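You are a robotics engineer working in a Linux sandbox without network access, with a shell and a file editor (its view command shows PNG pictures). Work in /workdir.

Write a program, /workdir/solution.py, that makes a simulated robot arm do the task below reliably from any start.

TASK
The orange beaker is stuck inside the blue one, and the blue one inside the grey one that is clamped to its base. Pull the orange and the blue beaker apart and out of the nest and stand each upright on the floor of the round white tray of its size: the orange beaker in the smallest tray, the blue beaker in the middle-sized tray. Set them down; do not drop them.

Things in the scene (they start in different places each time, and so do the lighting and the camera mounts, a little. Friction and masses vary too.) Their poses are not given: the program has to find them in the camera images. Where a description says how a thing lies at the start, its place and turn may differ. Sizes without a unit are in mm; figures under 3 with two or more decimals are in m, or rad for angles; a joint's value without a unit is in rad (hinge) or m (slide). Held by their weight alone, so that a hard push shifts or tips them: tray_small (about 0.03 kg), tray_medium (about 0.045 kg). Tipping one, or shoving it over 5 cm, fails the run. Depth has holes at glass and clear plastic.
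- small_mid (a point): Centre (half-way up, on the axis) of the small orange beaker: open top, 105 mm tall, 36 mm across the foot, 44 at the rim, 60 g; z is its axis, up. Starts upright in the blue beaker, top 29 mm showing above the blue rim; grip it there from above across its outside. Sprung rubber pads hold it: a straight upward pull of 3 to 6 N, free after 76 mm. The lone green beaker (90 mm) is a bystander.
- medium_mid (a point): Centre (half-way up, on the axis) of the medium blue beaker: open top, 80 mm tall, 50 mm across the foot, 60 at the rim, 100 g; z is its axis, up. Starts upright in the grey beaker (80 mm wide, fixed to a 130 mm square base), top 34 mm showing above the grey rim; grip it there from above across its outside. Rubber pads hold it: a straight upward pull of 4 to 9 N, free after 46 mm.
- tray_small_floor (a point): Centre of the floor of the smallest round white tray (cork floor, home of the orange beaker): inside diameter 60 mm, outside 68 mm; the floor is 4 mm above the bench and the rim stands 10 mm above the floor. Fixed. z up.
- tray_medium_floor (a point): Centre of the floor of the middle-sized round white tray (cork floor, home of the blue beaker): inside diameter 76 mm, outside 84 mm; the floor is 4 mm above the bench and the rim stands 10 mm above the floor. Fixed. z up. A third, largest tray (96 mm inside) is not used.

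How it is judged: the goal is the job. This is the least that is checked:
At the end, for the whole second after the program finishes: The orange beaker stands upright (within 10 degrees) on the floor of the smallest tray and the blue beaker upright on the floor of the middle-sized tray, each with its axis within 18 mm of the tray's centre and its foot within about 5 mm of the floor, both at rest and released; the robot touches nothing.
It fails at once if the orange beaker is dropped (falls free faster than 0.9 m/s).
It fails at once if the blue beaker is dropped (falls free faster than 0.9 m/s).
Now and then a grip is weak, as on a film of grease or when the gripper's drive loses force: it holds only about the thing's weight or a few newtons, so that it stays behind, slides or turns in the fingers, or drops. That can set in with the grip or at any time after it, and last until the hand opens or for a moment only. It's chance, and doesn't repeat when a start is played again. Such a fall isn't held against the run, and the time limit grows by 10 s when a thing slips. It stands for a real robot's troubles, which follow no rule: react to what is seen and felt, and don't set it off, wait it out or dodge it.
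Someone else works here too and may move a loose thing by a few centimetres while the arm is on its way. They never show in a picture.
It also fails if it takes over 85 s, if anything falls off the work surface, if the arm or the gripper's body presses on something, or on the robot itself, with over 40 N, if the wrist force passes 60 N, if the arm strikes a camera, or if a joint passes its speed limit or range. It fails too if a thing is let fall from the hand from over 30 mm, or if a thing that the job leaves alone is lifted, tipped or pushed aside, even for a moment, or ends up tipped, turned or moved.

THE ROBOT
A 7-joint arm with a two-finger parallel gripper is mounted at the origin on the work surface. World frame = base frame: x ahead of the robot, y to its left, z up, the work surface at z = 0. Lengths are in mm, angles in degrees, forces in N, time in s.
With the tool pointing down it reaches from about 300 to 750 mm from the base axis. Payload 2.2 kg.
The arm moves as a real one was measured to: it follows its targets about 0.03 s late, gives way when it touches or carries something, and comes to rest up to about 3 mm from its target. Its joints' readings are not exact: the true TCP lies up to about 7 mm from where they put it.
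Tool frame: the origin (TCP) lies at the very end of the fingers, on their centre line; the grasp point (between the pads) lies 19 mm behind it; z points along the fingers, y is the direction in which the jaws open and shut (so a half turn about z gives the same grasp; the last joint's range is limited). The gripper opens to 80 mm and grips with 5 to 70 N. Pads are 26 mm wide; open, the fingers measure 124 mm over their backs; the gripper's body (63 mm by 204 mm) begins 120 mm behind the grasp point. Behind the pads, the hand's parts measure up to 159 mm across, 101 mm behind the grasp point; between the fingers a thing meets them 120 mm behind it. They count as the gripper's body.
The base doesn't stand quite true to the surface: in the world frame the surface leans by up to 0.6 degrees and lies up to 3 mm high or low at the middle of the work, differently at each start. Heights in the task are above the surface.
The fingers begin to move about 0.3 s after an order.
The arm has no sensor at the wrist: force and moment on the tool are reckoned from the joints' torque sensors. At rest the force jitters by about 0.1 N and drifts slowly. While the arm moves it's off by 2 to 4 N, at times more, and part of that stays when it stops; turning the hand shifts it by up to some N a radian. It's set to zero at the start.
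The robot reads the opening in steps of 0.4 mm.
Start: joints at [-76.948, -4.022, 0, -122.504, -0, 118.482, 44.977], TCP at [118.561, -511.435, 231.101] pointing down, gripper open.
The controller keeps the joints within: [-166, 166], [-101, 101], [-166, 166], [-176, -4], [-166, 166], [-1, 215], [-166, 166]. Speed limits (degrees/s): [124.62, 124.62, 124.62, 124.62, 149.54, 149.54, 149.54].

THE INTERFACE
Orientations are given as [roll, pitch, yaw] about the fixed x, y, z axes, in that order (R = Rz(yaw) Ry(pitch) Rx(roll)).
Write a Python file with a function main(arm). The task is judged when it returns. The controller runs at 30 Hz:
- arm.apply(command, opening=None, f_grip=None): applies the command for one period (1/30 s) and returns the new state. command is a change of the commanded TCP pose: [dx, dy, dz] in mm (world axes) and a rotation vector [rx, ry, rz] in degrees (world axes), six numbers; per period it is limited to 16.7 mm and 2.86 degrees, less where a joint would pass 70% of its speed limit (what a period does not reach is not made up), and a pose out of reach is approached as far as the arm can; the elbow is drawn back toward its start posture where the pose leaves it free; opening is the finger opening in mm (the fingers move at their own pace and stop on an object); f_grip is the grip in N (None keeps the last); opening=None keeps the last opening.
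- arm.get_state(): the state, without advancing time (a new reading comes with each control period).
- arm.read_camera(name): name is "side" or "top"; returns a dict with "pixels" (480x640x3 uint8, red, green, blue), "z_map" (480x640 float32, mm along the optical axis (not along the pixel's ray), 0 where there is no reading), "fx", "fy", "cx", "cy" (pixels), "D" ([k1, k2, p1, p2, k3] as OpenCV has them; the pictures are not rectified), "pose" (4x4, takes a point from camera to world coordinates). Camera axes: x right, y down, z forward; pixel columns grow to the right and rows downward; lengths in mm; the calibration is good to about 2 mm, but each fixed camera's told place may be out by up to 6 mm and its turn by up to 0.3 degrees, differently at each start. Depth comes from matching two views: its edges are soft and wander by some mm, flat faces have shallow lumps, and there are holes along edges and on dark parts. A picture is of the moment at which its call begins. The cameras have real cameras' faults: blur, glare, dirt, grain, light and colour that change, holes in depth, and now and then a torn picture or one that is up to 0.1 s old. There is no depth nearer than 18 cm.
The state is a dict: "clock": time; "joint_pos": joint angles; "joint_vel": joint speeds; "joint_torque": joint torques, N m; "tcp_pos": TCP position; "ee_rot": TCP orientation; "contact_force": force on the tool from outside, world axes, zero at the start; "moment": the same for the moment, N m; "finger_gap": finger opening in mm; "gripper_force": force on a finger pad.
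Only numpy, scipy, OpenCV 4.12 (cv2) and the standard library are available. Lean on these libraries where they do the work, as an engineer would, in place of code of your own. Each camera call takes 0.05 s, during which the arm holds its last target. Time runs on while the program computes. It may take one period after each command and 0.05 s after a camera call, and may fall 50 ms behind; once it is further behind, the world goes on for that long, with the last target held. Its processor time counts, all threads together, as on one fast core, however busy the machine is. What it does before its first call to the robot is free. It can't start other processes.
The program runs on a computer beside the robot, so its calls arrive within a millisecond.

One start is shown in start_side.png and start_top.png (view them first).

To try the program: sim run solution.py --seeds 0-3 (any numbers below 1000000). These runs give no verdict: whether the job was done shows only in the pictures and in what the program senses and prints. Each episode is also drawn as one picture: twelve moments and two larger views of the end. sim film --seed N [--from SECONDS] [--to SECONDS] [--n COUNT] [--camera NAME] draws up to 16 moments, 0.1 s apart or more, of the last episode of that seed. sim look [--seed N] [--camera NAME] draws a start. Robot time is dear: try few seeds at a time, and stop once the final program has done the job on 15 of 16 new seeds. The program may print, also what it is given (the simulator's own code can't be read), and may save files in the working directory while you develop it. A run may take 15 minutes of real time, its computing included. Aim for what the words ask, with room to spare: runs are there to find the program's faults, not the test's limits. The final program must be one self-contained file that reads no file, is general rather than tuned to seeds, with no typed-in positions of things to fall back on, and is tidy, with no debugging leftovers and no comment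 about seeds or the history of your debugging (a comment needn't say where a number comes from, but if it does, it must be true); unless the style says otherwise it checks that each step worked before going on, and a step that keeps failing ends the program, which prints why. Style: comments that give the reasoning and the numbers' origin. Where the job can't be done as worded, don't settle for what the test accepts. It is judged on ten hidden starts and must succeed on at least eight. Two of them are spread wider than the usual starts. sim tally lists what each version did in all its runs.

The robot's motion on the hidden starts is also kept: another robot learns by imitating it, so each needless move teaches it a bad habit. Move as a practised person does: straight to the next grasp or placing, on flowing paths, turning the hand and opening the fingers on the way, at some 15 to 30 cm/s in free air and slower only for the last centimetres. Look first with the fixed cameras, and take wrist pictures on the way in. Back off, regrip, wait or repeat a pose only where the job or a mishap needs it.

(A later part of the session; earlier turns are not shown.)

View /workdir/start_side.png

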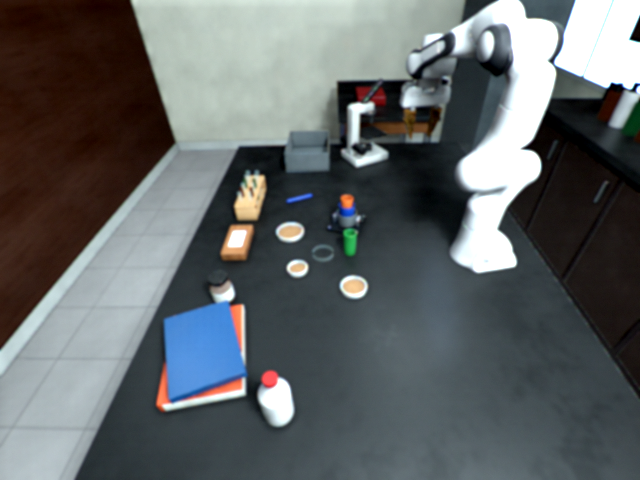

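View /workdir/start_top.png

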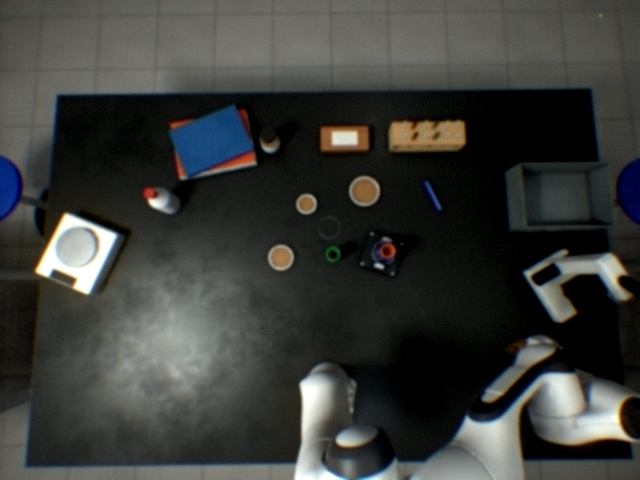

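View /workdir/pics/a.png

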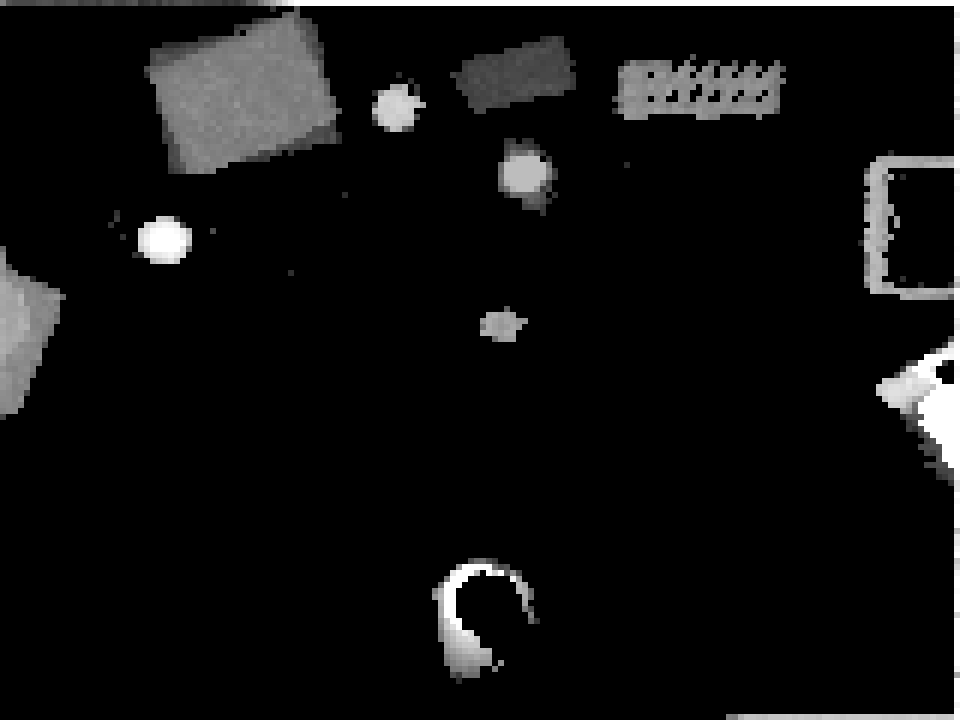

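```bash
cd /workdir; python3 - <<'E'
import pickle,numpy as np
np.set_printoptions(precision=1,suppress=True,linewidth=200)
for k in (0,1):
  log,pics=pickle.load(open(f'/workdir/data/x{k}.pkl','rb'))
  for t,c,s in log[:130:20]+log[130::80]: print(t,c,s['joint_pos'])
E
```

```text
ogo [ 118.5 -510.5  230.6  -76.9] [ -76.9   -4.1    0.  -122.6   -0.   118.5   45. ]
ogo [ 158.4 -435.3  224.5  -75.2] [ -73.9  -13.     3.1 -133.1    0.7  119.8   48.8]
ogo [ 248.6 -265.5  210.6  -71.2] [ -61.4  -31.8   12.5 -151.2    7.4  119.8   61.5]
ogo [357.  -61.1 194.  -66.4] [ -39.1  -36.1   27.1 -154.2   17.8  120.2   85.5]
ogo [452.  117.7 179.4 -62.3] [ -26.8  -15.3   39.8 -138.8   12.3  126.5  111.7]
ogo [501.4 210.9 171.8 -60.1] [ -15.4    3.    38.4 -124.1   -2.1  126.7  129.1]
ogo [503.1 214.  158.1 -60. ] [  -6.8    4.2   30.2 -123.6   -2.6  127.1  129.7]
ogo [503.1 214.  131.9 -60. ] [  -3.2    7.    26.4 -125.3   -3.9  131.5  130.5]
opull [503.1 214.  103.4 -60. ] [  13.2    8.9    9.8 -126.7   -2.5  135.2  129.7]
ocarry [537.6 170.1 221.6 -60. ] [  16.5    2.5    1.3 -116.2   -0.2  119.   123.1]
olower [625.6  58.3 105.2 -60. ] [   7.1   21.3   -2.  -108.2    0.7  129.5  109.8]
orise [625.6  58.3 153.8 -60. ] [   6.    17.8   -0.9 -106.2    0.5  124.4  109.8]
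bgo [503.1 214.  142.6 -60. ] [  18.1    5.5    4.9 -124.7   -0.5  130.1  128.2]
bclose [503.1 214.   72.6 -60. ] [  21.1   10.2    2.  -127.4   -0.6  136.6  128.3]
bcarry [503.7 207.6 192.6 -60. ] [  22.     1.7    0.7 -121.7   -0.3  123.5  127.9]
blower [ 551.4 -288.2  118.3  -60. ] [ -16.7   19.3  -11.8 -108.8    4.6  127.4   74.3]
brise [ 551.4 -288.2  103.6  -60. ] [ -23.9   20.8   -4.1 -109.9    2.1  130.9   75.8]
ogo [ 118.6 -510.5  230.6  -76.9] [ -77.    -4.1    0.  -122.6   -0.   118.5   45. ]
ogo [ 170.3 -441.7  224.3  -68.9] [ -73.   -11.5    3.4 -131.5    0.6  119.8   44.2]
ogo [ 287.2 -286.4  210.2  -50.9] [ -59.   -23.9   12.2 -145.     5.6  121.3   45.4]
ogo [427.9 -99.4 193.2 -29.2] [ -39.   -19.1   24.  -142.4    9.4  124.5   53. ]
ogo [551.   64.3 178.3 -10.2] [ -23.8    3.3   30.3 -122.5   -1.7  125.7   62.8]
ogo [615.2 149.5 170.5  -0.3] [  -9.9   18.7   25.9 -104.1   -9.2  121.    65. ]
ogo [617.3 152.3 156.8  -0. ] [  -4.1   19.4   19.9 -103.4   -7.7  121.3   63.7]
ogo [617.3 152.3 130.6  -0. ] [  -1.7   21.3   17.  -105.1   -7.6  125.3   63.6]
opull [617.3 152.3 102.1   0. ] [   8.5   22.9    5.8 -106.5   -2.9  129.3   60.7]
ocarry [553.7 179.2 220.3  -0. ] [  14.2    7.1    3.5 -110.3   -0.5  117.1   62.7]
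olower [391.8 247.7 102.5   0. ] [  26.9   -3.5    5.3 -143.1    0.7  139.6   76.5]
orise [391.8 247.7 164.4   0. ] [  30.    -9.7    2.1 -140.     0.4  130.5   76.8]
bgo [617.3 152.3 138.3   0. ] [  17.8   19.7   -4.4 -104.9    1.9  124.7   57.6]
bclose [617.3 152.3  71.3   0. ] [  15.2   25.3   -1.5 -107.4    1.1  132.7   58. ]
bcarry [612.6 135.1 191.3   0. ] [  13.7   16.1   -0.8 -102.5    0.3  118.4   57.7]
blower [ 493.3 -306.9  104.2    0. ] [ -21.8   14.   -10.4 -118.9    3.1  132.4   11. ]
brel [ 493.3 -306.9   53.6    0. ] [ -28.4   19.2   -3.6 -120.4    2.   139.4   11.6]
```

```bash
cd /workdir; python3 - <<'E'
s=open('solution.py').read()
s=s.replace('''                # Like the controller, draw the free elbow back toward the start posture.
                pull = 0.1 * (self.posture - joints) * (i == 0)
''','''                # Like the controller, draw the free elbow (joint 3) slowly back to its start at 0.
                pull = -0.1 * joints * (np.arange(7) == 2) * (i == 0)
''').replace('''        self.posture = np.radians(self.state["joint_pos"])
''','')
s=s.replace('''    def clear_away(self, beaker):
        """Take a beaker that is about to be lifted off the skyline."""
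        foot, rot = self.beakers[beaker]
''','''    def skyline_without(self, beaker):
        skyline, (foot, rot) = self.skyline.copy(), self.beakers[beaker]
''').replace('''            self.skyline[near] = np.minimum(self.skyline[near], left)
''','''            skyline[near] = np.minimum(skyline[near], left)
        return skyline
''').replace('''    def intrusion(self, points, spare):''','''    def intrusion(self, points, spare, ignore=None):''').replace('''        widened = cv2.dilate(self.skyline, np''','''        skyline = self.skyline_without(ignore) if ignore else self.skyline
        widened = cv2.dilate(skyline, np''')
s=s.replace("def rank(self, poses, start_rot, gap):","def rank(self, poses, start_rot, gap, ignore=None):").replace("hand_probes(gap), poses), spare=1)","hand_probes(gap), poses), 1, ignore)").replace("self.rank(poses, now, WIDE_OPEN)","self.rank(poses, now, WIDE_OPEN, beaker)").replace("poses), spare=0)","poses), 0, beaker)")
s=s.replace("        scene.clear_away(beaker)\n","")
s=s.replace('''        hand.held_gap = hand.gap
''','''        hand.held_gap = hand.gap
        scene.skyline = scene.skyline_without(beaker)
''')
open('solution.py','w').write(s)
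E
sed -i 's/j.scene.clear_away(ORANGE);//' dev/t4.py; OMP_NUM_THREADS=1 python3 dev/t4.py
cat > dev/tail.py <<'E'

# ---- dev logging
import pickle as _pk, time as _tm
_LOG=dict(steps=[],pics=[],fits=[],ev=[])
_fit=fit; _main=main; _A=[None]
def fit(views,tint,shapes,pos,*a,**k):
    r=_fit(views,tint,shapes,pos,*a,**k)
    _LOG['fits'].append((len(_LOG['pics']),_A[0].get_state()['clock'],tint,len(views),np.array(pos),tuple(r),shapes[0].corners if len(shapes)==1 else np.vstack([s.corners for s in shapes])))
    return r
def _trace(cls,name):
    f=getattr(cls,name)
    def g(self,*a,**k):
        t=_A[0].get_state()['clock'];_LOG['ev'].append((t,name,'in',None))
        r=f(self,*a,**k)
        info=None
        if name=='sight': info=r
        if name=='set_down': info=(self.hand.pose.pos-a[1].pos,r)
        if name=='grip': info=(self.hand.gap,self.hand.state['gripper_force'],self.hand.state['contact_force'],self.offset)
        if name=='search': info=None if r is None else (r.pos,r.rot[:,2])
        _LOG['ev'].append((_A[0].get_state()['clock'],name,'out',info));return r
    setattr(cls,name,g)
for _n in('pick','sight','grip','carry','set_down','release','recover'):_trace(Job,_n)
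_trace(Scene,'search')
class _Arm:
    def __init__(s,a): s.a=a
    def get_state(s): return s.a.get_state()
    def apply(s,c,opening=None,f_grip=None):
        c,opening,f_grip=_inject(s.a.get_state(),c,opening,f_grip)
        r=s.a.apply(c,opening=opening,f_grip=f_grip);_LOG['steps'].append((np.array(c),opening,r));return r
    def read_camera(s,n):
        st=s.a.get_state();r=s.a.read_camera(n);_LOG['pics'].append((n,st,r));return r
def _inject(st,c,o,f): return c,o,f
def main(arm):
    _A[0]=arm
    try:_main(_Arm(arm))
    finally:
        name='logs/r_%d'%_tm.time_ns();pics=_LOG.pop('pics')
        _pk.dump(_LOG,open(name+'.pkl','wb'))
        for i in range(0,len(pics),24):_pk.dump(pics[i:i+24],open(name+'.p%d'%(i//24),'wb'))
        print(name,'end',arm.get_state()['clock'])
E
cat > dev/rep.py <<'E'
import pickle,sys,glob,numpy as np
np.set_printoptions(precision=1,suppress=True,linewidth=200)
def load(n):
    L=pickle.load(open(n+'.pkl','rb'));L['pics']=sum((pickle.load(open(f,'rb')) for f in sorted(glob.glob(n+'.p[0-9]'))),[]);return L
NM={(1,-1,0):'orange',(-1,0,1):'blue',(1,0,-1):'fingers',(.4,.4,.2):'tray'}
if __name__=='__main__':
  for n in sys.argv[1:]:
    L=pickle.load(open(n+'.pkl','rb'));print(n)
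    out=[(t,'%s %s %s'%(a,b,'' if i is None else str(i).replace('\n',''))) for t,a,b,i in L['ev'] if i is not None or b=='in' and a in('pick','carry','recover','release')]
    out+=[(t-.001,'     #%d %s x%d %s moved %s tilt %s sup %.2f'%(k-1,NM[ti],nv,r[0],r[0]-p,np.degrees(r[1][:2,2]),r[2])) for k,t,ti,nv,p,r,_ in L['fits'] if t>.2 and (nv==1 or r[2]>.6 or 1)]
    for t,s in sorted(out,key=lambda x:x[0]):print('%.2f'%t,s)
E
cat > go.sh <<'E'
#!/bin/bash
cd /workdir; mkdir -p logs; cat solution.py dev/tail.py $2 > dev/logged.py; sim run dev/logged.py --seeds $1
E
chmod +x go.sh; mv go.sh dev/; dev/go.sh 0-1
```

```text
{68: array([391.1, 250.2,   0.4]), 84: array([ 493.4, -305.7,    2.9]), 104: array([ 619.1, -164.8,    3.8])} [615.3 149.6  22. ] 19.069223659663802 0.187432645 0.015450791999999991
[615.5 148.  104.1] [-180.     0.   -76.9] [ -21.8   27.7   39.2 -106.4  -21.4  126.5  149.1] [230, 227, 223, 220, 216, 213, 210, 206, 203, 199, 196, 192, 189, 186, 182, 179, 175, 172, 168, 165, 162, 162]
{68: array([623.6,  56.6,  -2.5]), 84: array([ 549.1, -292.2,   -4.8]), 104: array([ 665. , -169.8,   -4.3])} [492.9 195.4  19.6] 20.54484422014845 0.18263224100000003 0.016627972999999963
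[496.3 196.9 108.1] [180.    0.  -76.9] [ -30.2   10.9   52.4 -128.8  -12.2  134.8  152.2] [230, 227, 224, 220, 217, 214, 211, 208, 204, 201, 198, 195, 191, 188, 185, 182, 179, 175, 172, 169, 166, 166]
{68: array([ 501.4, -168.1,   -4.6]), 84: array([ 599.5, -252.9,   -4.8]), 104: array([437.7, 218.5,  -1.4])} [691.7  93.4  18.6] 19.644320518319454 0.17854327800000003 0.01690140299999998
[690.9  91.1 103.7] [-180.     0.   -76.9] [-18.6  37.5  32.7 -89.  -22.3 119.9 142. ] [230, 227, 223, 220, 216, 213, 209, 206, 203, 199, 196, 192, 189, 185, 182, 178, 175, 172, 168, 165, 161, 161]
{68: array([ 527.3, -337.8,   -4.9]), 84: array([549.8, 357. ,  -6.1]), 104: array([674.9, 172.5,  -6.8])} [710.  -77.1  11.9] 18.60324843164661 0.19353072900000012 0.016733702999999878
[708.5 -68.2  97.8] [180.    0.  -76.9] [-26.1  39.2  26.6 -84.7 -19.  119.5 126.7] [230, 226, 223, 219, 215, 211, 208, 204, 200, 196, 193, 189, 185, 181, 178, 174, 170, 167, 163, 159, 155, 155]
seed 0: ran (20.57 s, 0.27 s of it while the program computed)
  peaks (forces smoothed over 0.04 s; joint_speed as a share of its limit): {'wrist_N': 6.99, 'joint_speed': 0.5}
  printed:
    Done: both beakers are seen standing in their trays.
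    logs/r_1799225389019601385 end 19.2667
seed 1: ran (29.66 s, 0.29 s of it while the program computed)
  peaks (forces smoothed over 0.04 s; joint_speed as a share of its limit): {'wrist_N': 7.46, 'joint_speed': 0.52}
  printed:
    orange beaker, 5.8 s: the beaker slipped out of the fingers
    Done: both beakers are seen standing in their trays.
    logs/r_1799225413273783063 end 28.3583
seed 0 drawn, picture: /workdir/pics/film_11_0.png
seed 1 drawn, picture: /workdir/pics/film_11_1.png
2 run
```

```bash
cd /workdir; python3 dev/rep.py $(ls logs/*.pkl | sed 's/.pkl//')
```

View /workdir/pics/film_11_1.png

```text
logs/r_1799225389019601385
0.21      #1 tray x1 [630.3  59.7   6.5] moved [ 0.3 -0.3  0. ] tilt [0. 0.] sup 0.96
0.21      #1 tray x1 [ 555.8 -289.1    3.9] moved [ 0.8 -1.1  0. ] tilt [-0.  0.] sup 0.96
0.21      #1 tray x1 [ 671.7 -166.7    4.9] moved [ 2.7 -1.7  0. ] tilt [0. 0.] sup 0.96
0.21      #1 tray x1 [623.   55.7  -2.3] moved [-7.3 -3.9  0. ] tilt [-0.  0.] sup 0.91
0.21      #1 tray x1 [ 549.8 -291.7   -4.5] moved [-6.  -2.6  0. ] tilt [-0.  0.] sup 0.93
0.21      #1 tray x1 [ 665.  -169.1   -4.1] moved [-6.7 -2.4  0. ] tilt [-0.  0.] sup 0.93
0.27      #1 orange x2 [493.  195.6  19.6] moved [ 0.3 -2.9  5.4] tilt [-0.  0.] sup 0.89
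0.27      #1 orange x2 [593.4 518.1  37.2] moved [  5.1  -8.3 -20.9] tilt [-0. -0.] sup 0.27
0.28 pick in 
3.66      #2 fingers x1 [495.1 189.1 155.2] moved [ 3.4 -5.4 -1.5] tilt [-0.   0.2] sup 0.75
3.66      #2 orange x1 [493.2 195.3  18.6] moved [ 0.3 -0.2 -1. ] tilt [ 0. -0.] sup 0.96
3.77      #3 fingers x1 [495.6 189.3 153.2] moved [ 3.  -5.  -0.4] tilt [-0.1  0.1] sup 0.74
3.77      #3 orange x1 [493.4 194.3  17.7] moved [ 0.4 -1.2 -1.9] tilt [ 0. -0.] sup 0.93
3.77 sight out [[ -0.1  -6.5  -5.4] [493.3 194.8  18.1]]
4.77      #5 tray x1 [623.2  55.8  -2.3] moved [-0.3 -1.3  0. ] tilt [-0. -0.] sup 0.89
4.77      #5 tray x1 [623.   56.7  -2.3] moved [-0.5 -0.5  0. ] tilt [ 0. -0.] sup 0.95
5.28 grip out (40.19800000000001, 34.999973549565766, array([-3.2, -0.7,  0.3]), array([-0.1, -6.5, -5.4]))
5.28 carry in 
8.12      #6 orange x1 [620.5  56.9  44.1] moved [-1.5  1.2 -0.9] tilt [ 0.1 -1.7] sup 0.86
8.12      #6 tray x1 [623.   55.9  -2.3] moved [-0.2  0.   0. ] tilt [-0.  0.] sup 0.89
8.24      #7 orange x1 [621.8  54.3  40.1] moved [-1.8 -1.5 -1.9] tilt [0.8 0.7] sup 0.80
8.24      #7 tray x1 [623.   55.9  -2.3] moved [-0.   0.1  0. ] tilt [-0.  0.] sup 0.89
8.24 sight out [[623.   55.9  -2.3] [ -1.9   1.3  85. ] [ -0.8   0.5 -19.9]]
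9.11 set_down out (array([-0.2, -0.3, -0.3]), np.True_)
9.11 release in 
9.62      #8 tray x1 [623.6  56.1  -2.3] moved [0.7 0.2 0. ] tilt [-0.  0.] sup 0.93
9.62      #8 orange x1 [622.4  56.    2.2] moved [-1.2 -0.1  0.5] tilt [ 0.3 -0. ] sup 0.87
9.62 pick in 
12.04      #9 fingers x1 [492.8 194.9 122.3] moved [-0.   0.   0.1] tilt [0.1 0.2] sup 0.77
12.04      #9 blue x1 [493.1 196.2  13.8] moved [ 0.1  0.6 -1.8] tilt [0. 0.] sup 0.87
12.16      #10 fingers x1 [492.7 195.5 119.9] moved [-0.   0.8  0.6] tilt [-0.1  0. ] sup 0.78
12.16      #10 blue x1 [492.9 196.6  14.5] moved [-0.1  1.  -1.1] tilt [0. 0.] sup 0.88
12.16 sight out [[ -0.2  -6.1  -5. ] [493.  196.4  14.1]]
13.19      #12 tray x1 [ 553.2 -293.6   -4.5] moved [ 4.1 -1.9 -0. ] tilt [-0. -0.] sup 0.70
13.19      #12 tray x1 [ 549.2 -291.5   -4.5] moved [0.1 0.2 0. ] tilt [-0. -0.] sup 0.94
13.53 grip out (56.516000000000005, 35.00002655899152, array([-3.5,  1.2,  2.1]), array([-0.2, -6.1, -5. ]))
13.53 carry in 
16.84      #13 blue x1 [ 547.5 -297.6   43.3] moved [-4.5 -2.5 -0.1] tilt [1.1 1. ] sup 0.74
16.84      #13 tray x1 [ 549.9 -291.2   -4.5] moved [-3.3  2.4  0. ] tilt [-0.  0.] sup 0.84
16.96      #14 blue x1 [ 548.4 -293.1   40.6] moved [-4.1  1.7  0.4] tilt [-0.6 -3.7] sup 0.80
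16.96      #14 tray x1 [ 549.8 -291.    -4.5] moved [-0.1  0.2  0. ] tilt [-0.  0.] sup 0.86
16.96 sight out [[ 549.8 -291.1   -4.5] [  -1.6    3.6   54.3] [   0.7    3.8  -25.6]]
17.73 set_down out (array([-0.2, -0.3,  1.8]), np.True_)
17.73 release in 
18.24      #15 tray x1 [ 550.1 -291.4   -4.5] moved [ 0.3 -0.4  0. ] tilt [-0.  0.] sup 0.95
18.24      #15 blue x1 [ 550.9 -290.7    4.6] moved [0.8 0.7 5. ] tilt [-0.8 -0.5] sup 0.79
19.17      #17 tray x1 [623.6  56.   -2.3] moved [ 0.  -0.1  0. ] tilt [-0.  0.] sup 0.92
19.17      #17 tray x1 [623.5  57.7  -2.3] moved [-0.2  1.6  0. ] tilt [-0.  0.] sup 0.91
19.17      #17 orange x2 [621.7  54.6   1.4] moved [-2.  -1.4 -0.3] tilt [ 1.  -0.4] sup 0.82
19.17      #17 tray x1 [ 550.4 -291.9   -4.5] moved [ 0.2 -0.6  0. ] tilt [-0.  0.] sup 0.95
19.17      #17 tray x1 [ 550.1 -291.4   -4.5] moved [0. 0. 0.] tilt [0. 0.] sup 0.00
19.17      #17 blue x2 [ 551.2 -291.7    4. ] moved [0.9 0.3 4.5] tilt [-1.2  0.2] sup 0.81
logs/r_1799225413273783063
0.22      #1 tray x1 [ 524.4 -320.    -4. ] moved [ 2.4 -2.   0. ] tilt [ 0. -0.] sup 0.97
0.22      #1 tray x1 [546.8 374.8  -0.9] moved [0.8 2.8 0. ] tilt [0. 0.] sup 0.91
0.22      #1 tray x1 [672.  190.3  -2.9] moved [3.  1.3 0. ] tilt [0. 0.] sup 0.94
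0.22      #1 tray x1 [ 525.6 -338.9   -4.9] moved [  1.2 -18.9   0. ] tilt [-0.  0.] sup 0.91
0.22      #1 tray x1 [549.8 356.9  -6.1] moved [  3.  -17.9   0. ] tilt [-0. -0.] sup 0.84
0.22      #1 tray x1 [675.  173.   -6.9] moved [  3.1 -17.4   0. ] tilt [-0. -0.] sup 0.87
0.27      #1 orange x2 [710.  -77.   12.3] moved [  2.2 -14.3   4.4] tilt [ 0. -0.] sup 0.81
0.27      #1 orange x2 [599.5 524.2  27.8] moved [  6.6  -1.1 -22.1] tilt [-0. -0.] sup 0.27
0.28 pick in 
3.77      #2 fingers x1 [707.1 -82.2 148.1] moved [-1.6 -5.  -0.6] tilt [0.3 0.1] sup 0.57
3.77      #2 orange x1 [709.6 -76.1  10.5] moved [-0.4  1.  -1.9] tilt [-0.  0.] sup 0.85
3.89      #3 fingers x1 [708.7 -83.3 144.4] moved [-1.5 -5.5 -0.9] tilt [ 0.1 -0.1] sup 0.59
3.89      #3 orange x1 [709.3 -74.   11.8] moved [-0.7  3.  -0.5] tilt [-0.  0.] sup 0.82
3.89 sight out [[ -0.  -14.2  -2.7] [709.4 -75.   11.1]]
4.89      #5 tray x1 [ 525.9 -339.8   -4.9] moved [-1.5 -1.9  0. ] tilt [-0.  0.] sup 0.92
4.89      #5 tray x1 [ 526.6 -337.3   -4.9] moved [-0.8  0.6  0. ] tilt [-0. -0.] sup 0.95
5.39 grip out (40.19800000000001, 34.99998805702489, array([0.8, 2.1, 2.2]), array([ -0. , -14.2,  -2.7]))
5.39 carry in 
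5.83 recover in 
6.56      #7 orange x2 [711.  -75.3   9. ] moved [  2.3 -10.6   3.5] tilt [-0. -0.] sup 0.64
6.56      #7 tray x1 [ 525.6 -340.2   -4.9] moved [-0.2 -0.4  0. ] tilt [-0.  0.] sup 0.93
6.56      #7 tray x1 [ 526.6 -337.3   -4.9] moved [0.8 2.6 0. ] tilt [-0. -0.] sup 0.96
6.56 search out (array([711. , -75.3,   9. ]), array([0., 0., 1.]))
6.56 pick in 
9.94      #8 fingers x1 [710.3 -73.3 145.8] moved [-0.3  2.3  0.5] tilt [0.3 0.2] sup 0.59
9.94      #8 orange x1 [710.3 -73.2  11. ] moved [-0.7  2.1  1.9] tilt [-0.  0.] sup 0.76
10.06      #9 fingers x1 [711.2 -75.1 142.7] moved [-0.2  0.4  0.5] tilt [0.1 0.2] sup 0.62
10.06      #9 orange x1 [710.5 -74.5  10.4] moved [-0.5  0.8  1.3] tilt [-0.  0.] sup 0.76
10.06 sight out [[ -0.3 -12.9  -2.2] [710.4 -73.8  10.7]]
10.99      #11 tray x1 [ 525.5 -340.5   -4.9] moved [-0.2 -0.3  0. ] tilt [-0. -0.] sup 0.94
10.99      #11 tray x1 [ 526.8 -337.    -4.9] moved [1.2 3.1 0. ] tilt [-0. -0.] sup 0.96
11.49 grip out (38.606, 34.99996253866584, array([2.4, 0.8, 0.1]), array([ -0.3, -12.9,  -2.2]))
11.49 carry in 
15.27      #12 orange x1 [ 518.3 -347.8   42.4] moved [-6.1 -6.1 -0.6] tilt [0.2 4.2] sup 0.70
15.27      #12 tray x1 [ 525.6 -336.8   -4.9] moved [0.2 3.6 0. ] tilt [-0. -0.] sup 0.79
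15.39      #13 orange x1 [ 518.7 -350.5   38.4] moved [-6.2 -8.6 -1.5] tilt [-0.3  4.3] sup 0.75
15.39      #13 tray x1 [ 525.8 -336.7   -4.9] moved [0.2 0.1 0. ] tilt [-0. -0.] sup 0.80
15.39 sight out [[ 525.7 -336.7   -4.9] [   4.4    7.9   85.3] [  -2.6    6.5  -19.5]]
16.46 set_down out (array([ 0.1, -0.2, -2. ]), np.True_)
16.46 release in 
16.97      #14 tray x1 [ 526.1 -338.5   -4.9] moved [ 0.3 -1.8  0. ] tilt [-0.  0.] sup 0.89
16.97      #14 orange x1 [ 526.9 -336.4    3.2] moved [0.8 2.  4.1] tilt [-0.2  5.2] sup 0.85
16.98 pick in 
20.29      #15 fingers x1 [709.4 -76.8 115.8] moved [-0.1  0.5  0.9] tilt [0.2 0.1] sup 0.73
20.29      #15 blue x1 [709.3 -75.9   7.1] moved [-0.7  1.2 -1.3] tilt [-0.  0.] sup 0.88
20.41      #16 fingers x1 [710.  -76.9 111.7] moved [-0.2  0.6  0.1] tilt [0.1 0.1] sup 0.72
20.41      #16 blue x1 [709.6 -76.8   6.3] moved [-0.4  0.2 -2.1] tilt [-0.  0.] sup 0.90
20.41 sight out [[ -0.4 -12.3  -1.7] [709.4 -76.4   6.7]]
21.44      #18 tray x1 [549.8 356.8  -6.1] moved [-0.  -0.1  0. ] tilt [-0. -0.] sup 0.85
21.44      #18 tray x1 [550.  357.2  -6.1] moved [0.1 0.3 0. ] tilt [0. 0.] sup 0.92
21.77 grip out (54.526, 34.99994510850229, array([0.5, 1.1, 1.6]), array([ -0.4, -12.3,  -1.7]))
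21.77 carry in 
25.79      #19 blue x1 [552.3 359.8  42.4] moved [4.  4.2 0.7] tilt [-1.8  1.5] sup 0.77
25.79      #19 tray x1 [549.9 356.1  -6.1] moved [ 0.1 -0.7  0. ] tilt [-0. -0.] sup 0.81
25.91      #20 blue x1 [552.7 361.8  39. ] moved [3.4 5.6 0.9] tilt [-1.4 -1.2] sup 0.81
25.91      #20 tray x1 [549.9 356.3  -6.1] moved [-0.   0.2  0. ] tilt [-0. -0.] sup 0.83
25.91 sight out [[549.9 356.2  -6.1] [ -4.4  -5.2  53.3] [ -5.6  -3.3 -26.6]]
26.81 set_down out (array([ 0.3, -1.6,  0.7]), np.True_)
26.81 release in 
27.32      #21 tray x1 [550.  356.2  -6.1] moved [ 0.1 -0.1  0. ] tilt [-0. -0.] sup 0.63
27.32      #21 blue x1 [549.9 354.3  -0.2] moved [-0.1 -1.9  1.9] tilt [0.  1.1] sup 0.81
28.29      #23 tray x1 [ 526.1 -338.5   -4.9] moved [0. 0. 0.] tilt [0. 0.] sup 0.00
28.29      #23 tray x1 [ 526.7 -337.6   -4.9] moved [0.6 0.8 0. ] tilt [-0. -0.] sup 0.84
28.29      #23 orange x2 [ 526.7 -333.4   -7.7] moved [ 0.   4.3 -6.8] tilt [ 2. -1.] sup 0.87
28.29      #23 tray x1 [549.8 356.3  -6.1] moved [-0.2  0.1  0. ] tilt [-0. -0.] sup 0.68
28.29      #23 tray x1 [550.7 356.7  -6.1] moved [0.7 0.5 0. ] tilt [-0.  0.] sup 0.90
28.29      #23 blue x2 [549.1 355.1   0.4] moved [-0.8 -1.2  2.5] tilt [1.8 0.6] sup 0.70
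```

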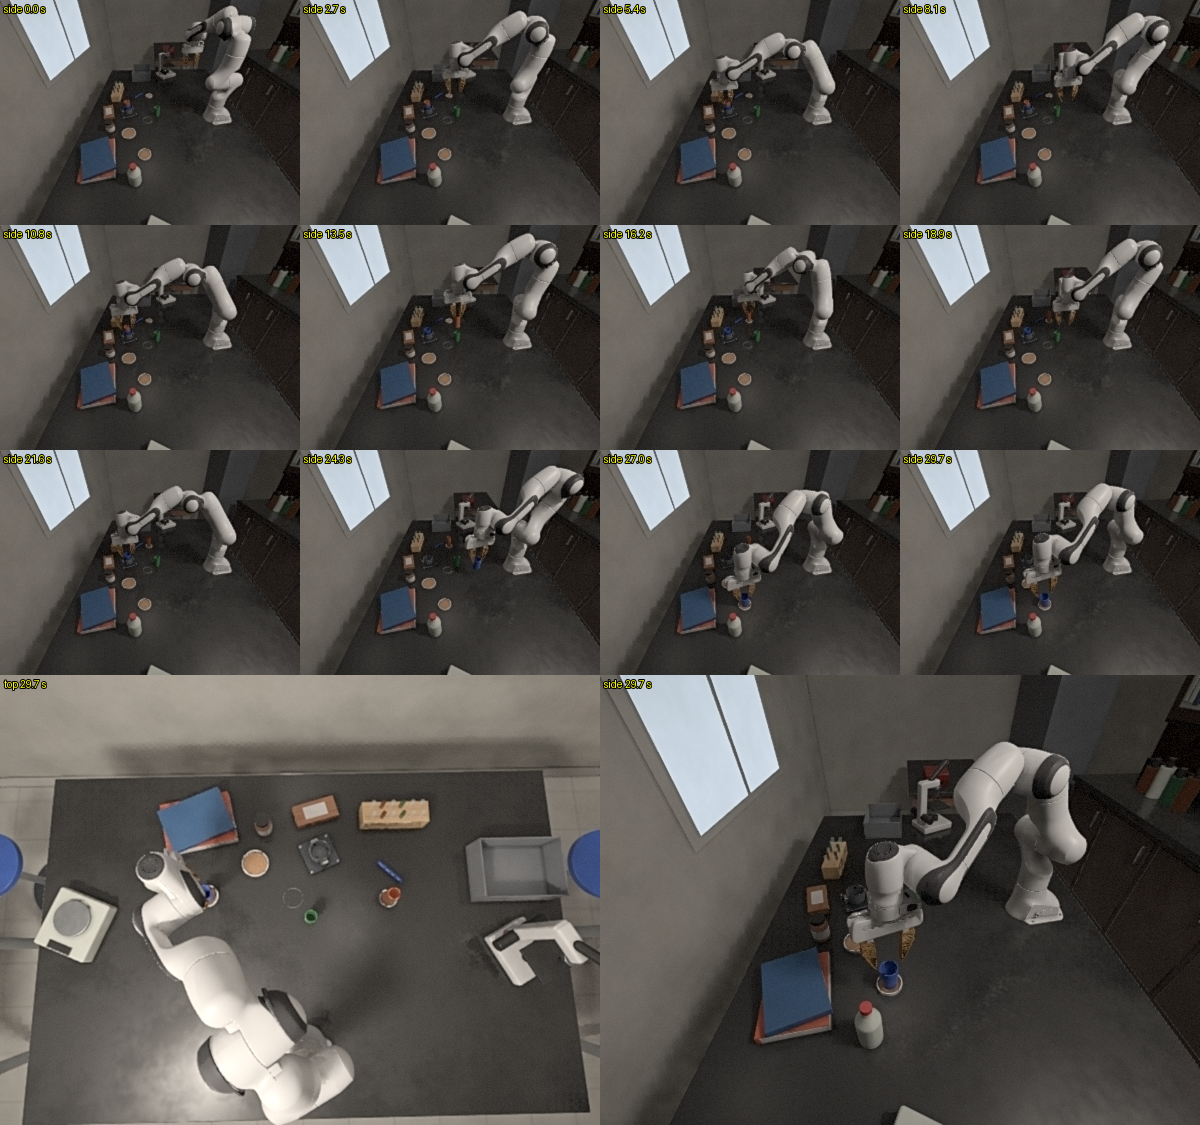

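```bash
cd /workdir; cat > dev/tr.py <<'E'
import pickle,sys,numpy as np
np.set_printoptions(precision=1,suppress=True,linewidth=200)
L=pickle.load(open(sys.argv[1]+'.pkl','rb'));a,b=map(float,sys.argv[2:4]);k=int(sys.argv[4]) if len(sys.argv)>4 else 1
for c,o,s in [x for x in L['steps'] if a<=x[2]['clock']<=b][::k]: print('%.2f'%s['clock'],c[:3]*30,s['tcp_pos'],s['ee_rot'],s['contact_force'],o,'%.1f %.1f'%(s['finger_gap'],s['gripper_force']))
E
python3 dev/tr.py logs/r_1799225413273783063 3.4 6.4; echo; python3 dev/tr.py logs/r_1799225413273783063 11.1 12.6 2;echo;  python3 dev/tr.py logs/r_1799225413273783063 15.4 17.3 2
```

```text
3.42 [226.6  28.6 -16.5] [659.6 -73.1 158.8] [-179.4    0.1  -76.8] [-0.3  2.4 -0.6] 80 80.0 0.0
3.46 [217.   26.4 -16.8] [667.1 -72.2 158.3] [-179.4    0.1  -76.8] [-0.2  0.3  1.3] 80 80.0 0.0
3.49 [203.7  24.  -17.9] [674.3 -71.4 157.7] [-179.4    0.1  -76.8] [ 0.9  0.9 -2.4] 80 80.0 0.0
3.52 [186.3  21.4 -20.1] [681.1 -70.7 157.1] [-179.5    0.1  -76.8] [ 2.1  1.9 -0.3] 80 80.0 0.0
3.56 [165.   18.6 -23.4] [687.4 -70.  156.4] [-179.5    0.1  -76.8] [0.4 1.3 0.1] 80 80.0 0.0
3.59 [140.6  15.6 -27.7] [693.1 -69.3 155.6] [-179.5    0.1  -76.8] [ 1.4  1.4 -0.6] 80 80.0 0.0
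3.62 [114.3  12.6 -32.5] [697.9 -68.8 154.6] [-179.6    0.1  -76.8] [ 1.4  0.4 -1. ] 80 80.0 0.0
3.66 [ 87.9   9.7 -37.7] [701.9 -68.4 153.4] [-179.6    0.1  -76.8] [ 0.1  1.4 -0.1] 80 80.0 0.0
3.69 [ 62.9   6.9 -42.7] [705.  -68.2 152.1] [-179.7    0.1  -76.8] [ 0.6  0.9 -1.1] 80 80.0 0.0
3.73 [ 41.    4.5 -47.1] [707.2 -68.2 150.7] [-179.7    0.   -76.8] [ 1.2  2.2 -0.7] 80 80.0 0.0
3.81 [ 23.7   2.6 -50.7] [708.8 -68.5 147.8] [-179.9   -0.1  -76.8] [-0.5  3.2 -1.7] 80 80.0 0.0
3.84 [ 11.4   1.3 -53.4] [708.6 -68.8 147.3] [-179.9   -0.1  -76.9] [-0.6  2.8 -0.9] 80 80.0 0.0
3.92 [  4.1   0.7 -54.9] [708.3 -69.5 146.6] [180.   -0.2 -77. ] [0.2 2.1 1.3] 80 80.0 0.0
3.96 [  1.    1.3 -55.5] [708.2 -69.6 146.1] [180.   -0.2 -77. ] [-0.3  1.9  1.7] 80 80.0 0.0
3.99 [  0.4   3.3 -55.3] [708.1 -69.6 145.1] [179.9  -0.2 -77. ] [-0.9  1.2  1.6] 80 80.0 0.0
4.03 [  0.9   6.7 -54.6] [708.1 -69.5 143.5] [179.9  -0.1 -77. ] [-1.5  1.   1. ] 80 80.0 0.0
4.06 [  1.5  11.1 -53.7] [708.1 -69.3 141.4] [179.9  -0.1 -77. ] [-0.1  1.1  0.4] 80 80.0 0.0
4.09 [  2.2  15.9 -52.9] [708.1 -68.9 139. ] [179.9  -0.1 -77. ] [ 0.6  1.4 -1. ] 80 80.0 0.0
4.12 [  2.8  20.3 -52.4] [708.2 -68.2 136.4] [179.9  -0.1 -77. ] [ 0.6 -0.2  0.1] 80 80.0 0.0
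4.16 [  3.2  23.7 -52.5] [708.4 -67.4 134. ] [179.9  -0.1 -77. ] [0.3 0.8 0.4] 80 80.0 0.0
4.19 [  3.5  25.6 -53.3] [708.7 -66.5 131.9] [179.9  -0.1 -76.9] [ 0.6 -0.4  0. ] 80 80.0 0.0
4.22 [  3.5  25.7 -54.8] [708.9 -65.5 130. ] [179.9  -0.1 -76.9] [ 0.4  0.3 -0.5] 80 80.0 0.0
4.26 [  3.2  23.9 -56.8] [709.  -64.5 128.4] [179.9  -0.1 -76.9] [0.4 0.1 0.9] 80 80.0 0.0
4.29 [  2.8  20.6 -59.3] [709.2 -63.6 126.8] [179.9  -0.1 -76.9] [-0.4  1.8  1.2] 80 80.0 0.0
4.33 [  2.2  16.2 -61.9] [709.2 -62.8 125.3] [179.9  -0.1 -76.9] [-1.   1.5  0.8] 80 80.0 0.0
4.36 [  1.5  11.4 -64.5] [709.2 -62.1 123.6] [179.9  -0.1 -76.9] [-0.8  1.8 -0.5] 80 80.0 0.0
4.39 [  0.9   6.9 -66.7] [709.1 -61.7 121.7] [179.9  -0.2 -76.9] [-0.8  1.   0.1] 80 80.0 0.0
4.42 [  0.5   3.5 -68.3] [709.1 -61.5 119.6] [179.9  -0.2 -77. ] [-0.4 -0.5  0.7] 80 80.0 0.0
4.46 [  0.2   1.4 -69.3] [709.1 -61.4 117.2] [179.9  -0.2 -77. ] [0.4 0.1 1.2] 80 80.0 0.0
4.49 [  0.    0.3 -69.4] [709.1 -61.6 114.6] [179.9  -0.2 -77. ] [1.2 0.2 0.7] 80 80.0 0.0
4.53 [  0.    0.  -68.2] [709.1 -61.8 112. ] [179.9  -0.1 -77. ] [ 0.5  1.1 -0.5] 80 80.0 0.0
4.56 [  0.    0.  -65.4] [709.2 -62.  109.4] [179.9  -0.1 -77. ] [0.7 1.7 0.1] 80 80.0 0.0
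4.59 [  0.    0.  -60.9] [709.2 -62.2 106.9] [179.9  -0.1 -77. ] [-0.4  0.9  0.8] 21 80.0 0.0
4.62 [  0.    0.  -54.8] [709.3 -62.3 104.7] [179.9  -0.1 -77. ] [0.1 0.  1.1] 21 80.0 0.0
4.66 [  0.    0.  -47.3] [709.3 -62.3 102.7] [179.9  -0.1 -77. ] [-0.3  0.6  0.5] 21 80.0 0.0
4.69 [  0.    0.  -38.8] [709.4 -62.3 101.1] [179.9  -0.1 -77. ] [0.  1.1 0.4] 21 80.0 0.0
4.72 [  0.    0.  -30.1] [709.4 -62.2  99.9] [179.9  -0.1 -77. ] [ 0.1  1.5 -0.3] 21 80.0 0.0
4.76 [  0.    0.  -21.7] [709.4 -62.1  99. ] [179.9  -0.1 -77. ] [0.4 1.5 0.9] 21 80.0 0.0
4.79 [  0.    0.  -14.4] [709.5 -62.   98.4] [180.   -0.2 -77. ] [0.7 1.7 1. ] 21 80.0 0.0
4.92 [ 0.   0.  -8.4] [709.6 -61.7  98. ] [180.   -0.2 -77. ] [0.7 1.2 2. ] 21 76.4 0.0
4.96 [ 0.   0.  -4.1] [709.6 -61.7  98. ] [180.   -0.1 -77. ] [0.8 0.8 1.8] 21 73.6 0.0
4.99 [ 0.   0.  -1.5] [709.6 -61.9  97.9] [180.   -0.1 -77. ] [0.7 0.4 1.8] 21 70.8 0.0
5.03 [ 0.   0.  -0.3] [709.6 -62.2  97.7] [180.   -0.1 -77. ] [1.  0.8 1.7] 21 67.7 0.0
5.06 [0. 0. 0.] [709.6 -62.3  97.5] [180.   -0.1 -77. ] [0.6 0.9 1.7] 21 64.5 0.0
5.09 [0. 0. 0.] [709.6 -62.4  97.3] [180.   -0.1 -77. ] [0.6 0.9 1.8] 21 60.9 0.0
5.12 [0. 0. 0.] [709.7 -62.3  97.3] [180.   -0.1 -77. ] [0.9 1.2 2.1] 21 57.7 0.0
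5.16 [0. 0. 0.] [709.7 -62.1  97.3] [180.   -0.1 -77. ] [0.8 1.4 2.3] 21 54.5 0.0
5.19 [0. 0. 0.] [709.7 -61.9  97.4] [180.   -0.1 -77. ] [0.7 1.4 2.3] 21 50.9 0.0
5.22 [0. 0. 0.] [709.8 -61.8  97.5] [180.   -0.1 -77. ] [1.  1.9 2.1] 21 47.8 0.0
5.26 [0. 0. 0.] [709.8 -61.7  97.6] [180.   -0.1 -77. ] [0.8 2.1 2. ] 21 44.2 0.0
5.29 [0. 0. 0.] [709.8 -61.7  97.6] [180.   -0.1 -77. ] [0.9 2.  1.1] 21 41.0 13.8
5.33 [0. 0. 0.] [709.8 -61.7  97.6] [180.   -0.1 -77. ] [0.9 2.3 2.7] 21 40.2 35.0
5.36 [0. 0. 0.] [709.8 -61.7  97.6] [180.   -0.1 -77. ] [0.9 2.2 1.9] 21 40.2 35.0
5.39 [0. 0. 0.] [709.8 -61.7  97.6] [180.   -0.1 -77. ] [0.8 2.1 2.2] 21 40.2 35.0
5.42 [0.  0.  0.7] [709.8 -61.8  97.6] [180.   -0.1 -77. ] [0.8 2.  2.1] 21 40.2 35.0
5.46 [0.  0.  3.5] [709.8 -61.7  97.6] [180.   -0.1 -77. ] [0.8 2.  2. ] 21 40.2 35.0
5.49 [0.  0.  9.2] [709.8 -61.7  97.7] [180.   -0.1 -77. ] [0.9 2.  1.4] 21 40.2 35.0
5.53 [ 0.   0.  18.6] [709.8 -61.8  97.7] [180.   -0.1 -77. ] [1.1 2.  0.8] 21 40.2 35.0
5.56 [ 0.   0.  31.6] [709.8 -61.7  97.8] [180.   -0.1 -77. ] [ 1.2  2.  -0.7] 21 40.2 35.0
5.59 [ 0.   0.  47.6] [709.9 -61.7  98.1] [180.   -0.1 -77. ] [ 0.2  2.  -1. ] 21 39.0 28.6
5.62 [ 0.   0.  65.6] [710.1 -61.8  98.8] [-180.    -0.1  -76.9] [-1.2  1.6 -1.4] 21 39.8 20.4
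5.66 [ 0.   0.  84.4] [710.2 -61.9 100.3] [-179.9   -0.2  -76.9] [-0.8  1.7 -2.5] 21 39.8 18.8
5.69 [  0.    0.  102.4] [710.3 -62.1 102.7] [-179.9   -0.2  -76.9] [-0.3  1.2 -3.1] 21 39.8 18.4
5.72 [  0.    0.  118.4] [710.3 -62.3 106.2] [-179.8   -0.2  -77. ] [-0.   1.1 -3. ] 21 39.4 18.3
5.76 [  0.    0.  131.4] [710.4 -62.4 110.6] [-179.8   -0.2  -77. ] [ 0.7  0.1 -3.1] 21 39.0 18.3
5.79 [  0.    0.  140.8] [710.5 -62.4 115.9] [-179.8   -0.2  -77. ] [-0.   0.6 -2.7] 21 37.0 18.2
5.83 [  0.    0.  146.5] [710.4 -62.5 121.7] [-179.8   -0.3  -77. ] [ 0.2  0.8 -2.2] 21 30.6 0.0
5.86 [  0.    0.  147.9] [710.7 -62.4 127.9] [-179.7   -0.3  -77. ] [ 0.  -0.1 -1. ] 80 25.9 0.0
5.89 [  0.    0.  143.1] [710.9 -62.2 134.1] [-179.7   -0.3  -77. ] [ 0.5  1.8 -0.6] 80 23.5 0.0
5.92 [  0.    0.  131.5] [710.9 -62.1 139.8] [-179.6   -0.3  -77. ] [-0.4  2.5 -0. ] 80 22.3 0.0
5.96 [  0.    0.  113.1] [710.6 -62.  144.9] [-179.7   -0.3  -77. ] [-0.7  0.7 -0.1] 80 21.5 0.0
5.99 [ 0.   0.  88.9] [710.3 -61.9 148.9] [-179.7   -0.3  -77. ] [-1.3  0.6  1.2] 80 21.1 0.0
6.03 [ 0.   0.  61.1] [710.  -61.8 151.9] [-179.8   -0.2  -77. ] [1.2 0.3 0.4] 80 21.1 0.0
6.06 [ 0.   0.  32.6] [709.9 -61.8 153.9] [-179.8   -0.2  -77. ] [1.9 1.  0.9] 80 21.1 0.0
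6.09 [0.  0.  6.2] [709.9 -61.8 154.7] [-179.8   -0.2  -77. ] [1.6 1.3 1. ] 80 21.1 0.0
6.12 [  0.    0.  -15.4] [709.8 -61.9 154.5] [-179.8   -0.2  -77. ] [1.  1.3 0.3] 80 21.1 0.0
6.16 [  0.    0.  -30.4] [709.5 -62.  153.6] [-179.9   -0.2  -77. ] [0.2 1.3 0.1] 80 22.3 0.0
6.19 [  0.   0. -38.] [709.1 -62.  152.2] [180.   -0.2 -77. ] [-0.3  1.2  0.2] 80 24.3 0.0
6.22 [  0.    0.  -38.3] [708.8 -62.1 150.5] [179.9  -0.1 -77. ] [-0.5  1.6  0.7] 80 27.1 0.0
6.26 [  0.    0.  -32.9] [708.9 -62.  148.7] [179.9  -0.1 -77. ] [-0.6  1.9  0.6] 80 30.2 0.0
6.29 [  0.    0.  -23.8] [709.1 -62.  146.9] [179.9  -0.1 -77. ] [-1.1  1.9 -0.3] 80 33.4 0.0
6.33 [  0.   0. -14.] [709.4 -62.  145.6] [179.9  -0.1 -77. ] [-0.7  2.  -0.3] 80 36.6 0.0
6.36 [ 0.   0.  -6.4] [709.6 -62.1 144.7] [179.9  -0.2 -77. ] [-0.7  1.2 -0.4] 80 40.2 0.0
6.39 [ 0.   0.  -2.1] [709.7 -62.1 144.3] [180.   -0.2 -77. ] [-1.1  0.9  0.1] 80 43.4 0.0

11.12 [ 0.   0.  -0.3] [710.8 -62.   97.1] [180.   -0.1 -76.8] [1.9 1.6 0.2] 21 67.7 0.0
11.19 [0. 0. 0.] [710.8 -62.1  97.1] [180.   -0.1 -76.8] [1.8 1.5 0.6] 21 60.9 0.0
11.26 [0. 0. 0.] [710.8 -62.1  97.1] [180.   -0.1 -76.8] [1.7 1.2 0.5] 21 54.5 0.0
11.32 [0. 0. 0.] [710.8 -62.2  97.1] [180.   -0.1 -76.8] [1.7 1.  0.4] 21 47.8 0.0
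11.39 [0. 0. 0.] [711.1 -62.   97.1] [-180.    -0.1  -76.8] [ 2.8  1.2 -0.5] 21 41.0 10.0
11.46 [0. 0. 0.] [711.1 -62.1  97.1] [-180.    -0.1  -76.8] [2.3 0.9 0.2] 21 38.6 35.0
11.53 [0.  0.  0.7] [711.1 -62.   97.1] [-180.    -0.1  -76.8] [2.4 0.8 0.3] 21 38.6 35.0
11.59 [0.  0.  9.2] [711.1 -62.1  97.1] [-180.    -0.1  -76.8] [2.4 0.8 0.3] 21 38.6 35.0
11.66 [ 0.   0.  31.6] [711.2 -62.   97.2] [-180.    -0.1  -76.9] [ 2.4  0.6 -1.4] 21 38.6 35.0
11.72 [ 0.   0.  65.6] [711.3 -62.1  97.8] [-179.9   -0.1  -76.9] [ 1.8  0.7 -4.2] 21 38.6 35.0
11.79 [  0.    0.  102.4] [711.5 -62.2 100.6] [-179.9   -0.2  -76.9] [ 0.   0.6 -5.6] 21 38.6 35.0
11.86 [  0.    0.  131.4] [711.7 -62.4 107.9] [-179.8   -0.2  -76.9] [ 0.9 -0.  -6. ] 21 38.6 35.0
11.93 [  0.    0.  146.5] [711.8 -62.4 118.9] [-179.8   -0.2  -76.9] [ 1.1  0.1 -4.5] 21 38.6 35.0
11.99 [  0.   0. 150.] [711.8 -62.1 131.1] [-179.7   -0.2  -76.9] [ 1.   1.1 -5.2] 21 38.6 35.0
12.06 [  0.   0. 150.] [711.6 -61.8 142.4] [-179.7   -0.2  -76.9] [ 0.4  1.  -2.1] 21 38.6 35.0
12.12 [  0.   0. 150.] [711.1 -61.9 151.9] [-179.8   -0.2  -76.9] [ 1.   1.3 -4.1] 21 38.6 35.0
12.19 [  0.   0. 150.] [711.6 -62.1 161.1] [-179.8   -0.2  -77. ] [ 0.3  2.1 -2.2] 21 38.6 35.0
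12.26 [ -2.4   0.1 148.2] [712.  -62.3 171.5] [-179.7   -0.3  -77. ] [ 0.5  0.  -1.7] 21 38.6 35.0
12.32 [-17.5   0.9 137.1] [711.7 -62.4 182.1] [-179.7   -0.3  -77. ] [ 1.1 -0.3 -1.5] 21 38.6 35.0
12.39 [-51.3   2.6 112.3] [710.1 -62.2 191.6] [-179.8   -0.2  -77. ] [ 1.4  0.1 -0.9] 21 38.6 35.0
12.46 [-98.7   5.1  77.4] [706.7 -62.  198.9] [-179.8   -0.2  -77. ] [2.1 1.4 1. ] 21 38.6 35.0
12.53 [-147.     7.6   41.9] [700.1 -61.6 203.5] [180.   -0.2 -77. ] [2.7 1.2 0.8] 21 38.6 35.0
12.59 [-184.1    9.3   15.5] [688.9 -61.  205.6] [179.7  -0.1 -77. ] [ 2.5  1.7 -0.1] 21 38.6 35.0

15.43 [  3.4  -2.  -54.9] [ 525.9 -329.4  125.9] [179.8  -0.1 -77. ] [0.8 0.7 0.1] 21 38.6 35.0
15.49 [  2.    3.4 -54.4] [ 525.8 -329.1  124.4] [179.9  -0.1 -76.9] [0.6 0.2 0.8] 21 38.6 35.0
15.56 [  6.7  11.5 -50.4] [ 525.7 -328.6  120.5] [179.8  -0.  -76.9] [ 0.1 -0.1 -0.2] 21 38.6 35.0
15.62 [ 13.9  23.7 -44.6] [ 526.2 -328.   115.6] [179.9  -0.  -76.9] [-1.1  0.2 -0.8] 21 38.6 35.0
15.69 [ 20.   34.2 -40.3] [ 527.4 -326.5  111.6] [179.9  -0.  -76.8] [-0.2  0.5 -0.8] 21 38.6 35.0
15.76 [ 21.5  36.8 -41.1] [ 529.3 -323.8  109. ] [180.    0.  -76.8] [-0.1  1.8 -0.7] 21 38.6 35.0
15.82 [ 17.6  30.1 -47.2] [ 531.2 -320.4  107.3] [-180.     0.1  -76.8] [-0.6  1.2 -0.8] 21 38.6 35.0
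15.89 [ 10.5  17.9 -53.6] [ 532.4 -317.9  104.9] [-180.     0.1  -76.8] [-1.1  0.7 -0.8] 21 38.6 35.0
15.96 [  4.2   7.2 -54.6] [ 532.8 -316.8  101.3] [-180.     0.1  -76.8] [-0.2  1.3  0.6] 21 38.6 35.0
16.02 [  0.8   1.4 -48.5] [ 532.7 -317.    96.9] [180.    0.1 -76.8] [-0.7  0.4  1.1] 21 38.6 35.0
16.09 [  0.    0.  -38.6] [ 532.6 -317.7   92.9] [180.    0.1 -76.9] [ 0.5 -0.5  0.3] 21 38.6 35.0
16.16 [  0.    0.  -30.2] [ 532.5 -318.2   90.3] [180.    0.1 -76.9] [ 0.4  0.2 -0.6] 21 38.6 35.0
16.23 [  0.    0.  -25.9] [ 532.7 -318.    88.9] [-180.     0.1  -76.8] [-0.   0.5  0.5] 21 38.6 35.0
16.29 [  0.   0. -25.] [ 532.8 -317.7   88. ] [-180.     0.1  -76.8] [-0.1  1.3  0.6] 21 38.6 35.0
16.36 [  0.   0. -25.] [ 532.8 -317.5   86.8] [-180.     0.1  -76.8] [-0.1  0.6  0.4] 21 38.6 35.0
16.43 [  0.   0. -25.] [ 532.6 -317.5   85. ] [-180.     0.1  -76.8] [ 0.6 -0.5  0.9] 21 38.6 35.0
16.49 [ 0.  -0.   0.3] [ 533.1 -318.4   84.7] [-179.9   -0.   -76.8] [-0.3  0.9  2.8] 68 38.6 35.0
16.56 [0.  0.  2.2] [ 533.1 -318.3   84.6] [-179.9   -0.   -76.8] [-1.   1.3  4.1] 68 38.6 35.0
16.62 [0. 0. 5.] [ 533.1 -318.3   84.6] [-179.9   -0.   -76.8] [-1.   1.3  4.2] 68 38.6 35.0
16.69 [0.  0.  6.9] [ 533.1 -318.3   84.7] [-179.9   -0.   -76.8] [-1.1  1.1  3.8] 68 38.6 35.0
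16.76 [0.  0.  6.9] [ 533.2 -318.3   84.7] [-179.9   -0.   -76.8] [-1.   1.   2.9] 68 38.6 35.0
16.82 [0. 0. 5.] [ 533.2 -318.2   84.7] [-179.9   -0.   -76.8] [-0.6  0.8  1.3] 68 42.2 2.4
16.89 [0.  0.  2.2] [ 533.2 -318.1   84.6] [-179.9   -0.   -76.8] [-0.2  1.2  0.6] 68 48.2 0.0
17.01 [0. 0. 1.] [ 533.2 -318.1   84.6] [-179.9   -0.   -76.8] [-0.6  1.   0.6] 80 59.3 0.0
17.07 [0.  0.  9.2] [ 533.2 -318.1   84.6] [-179.9   -0.   -76.8] [-0.5  1.   0.6] 80 65.3 0.0
17.14 [ 0.   0.  31.6] [ 533.3 -318.1   84.8] [-179.9   -0.   -76.8] [-0.8  1.5  0.4] 80 67.3 0.0
17.21 [ 0.   0.  65.6] [ 533.8 -318.5   86.6] [-179.8   -0.1  -76.8] [-0.3  2.6 -1.2] 80 67.7 0.0
17.27 [  0.    0.  102.4] [ 534.2 -318.8   90.9] [-179.7   -0.2  -76.8] [ 0.3  0.3 -0.8] 80 68.1 0.0
```

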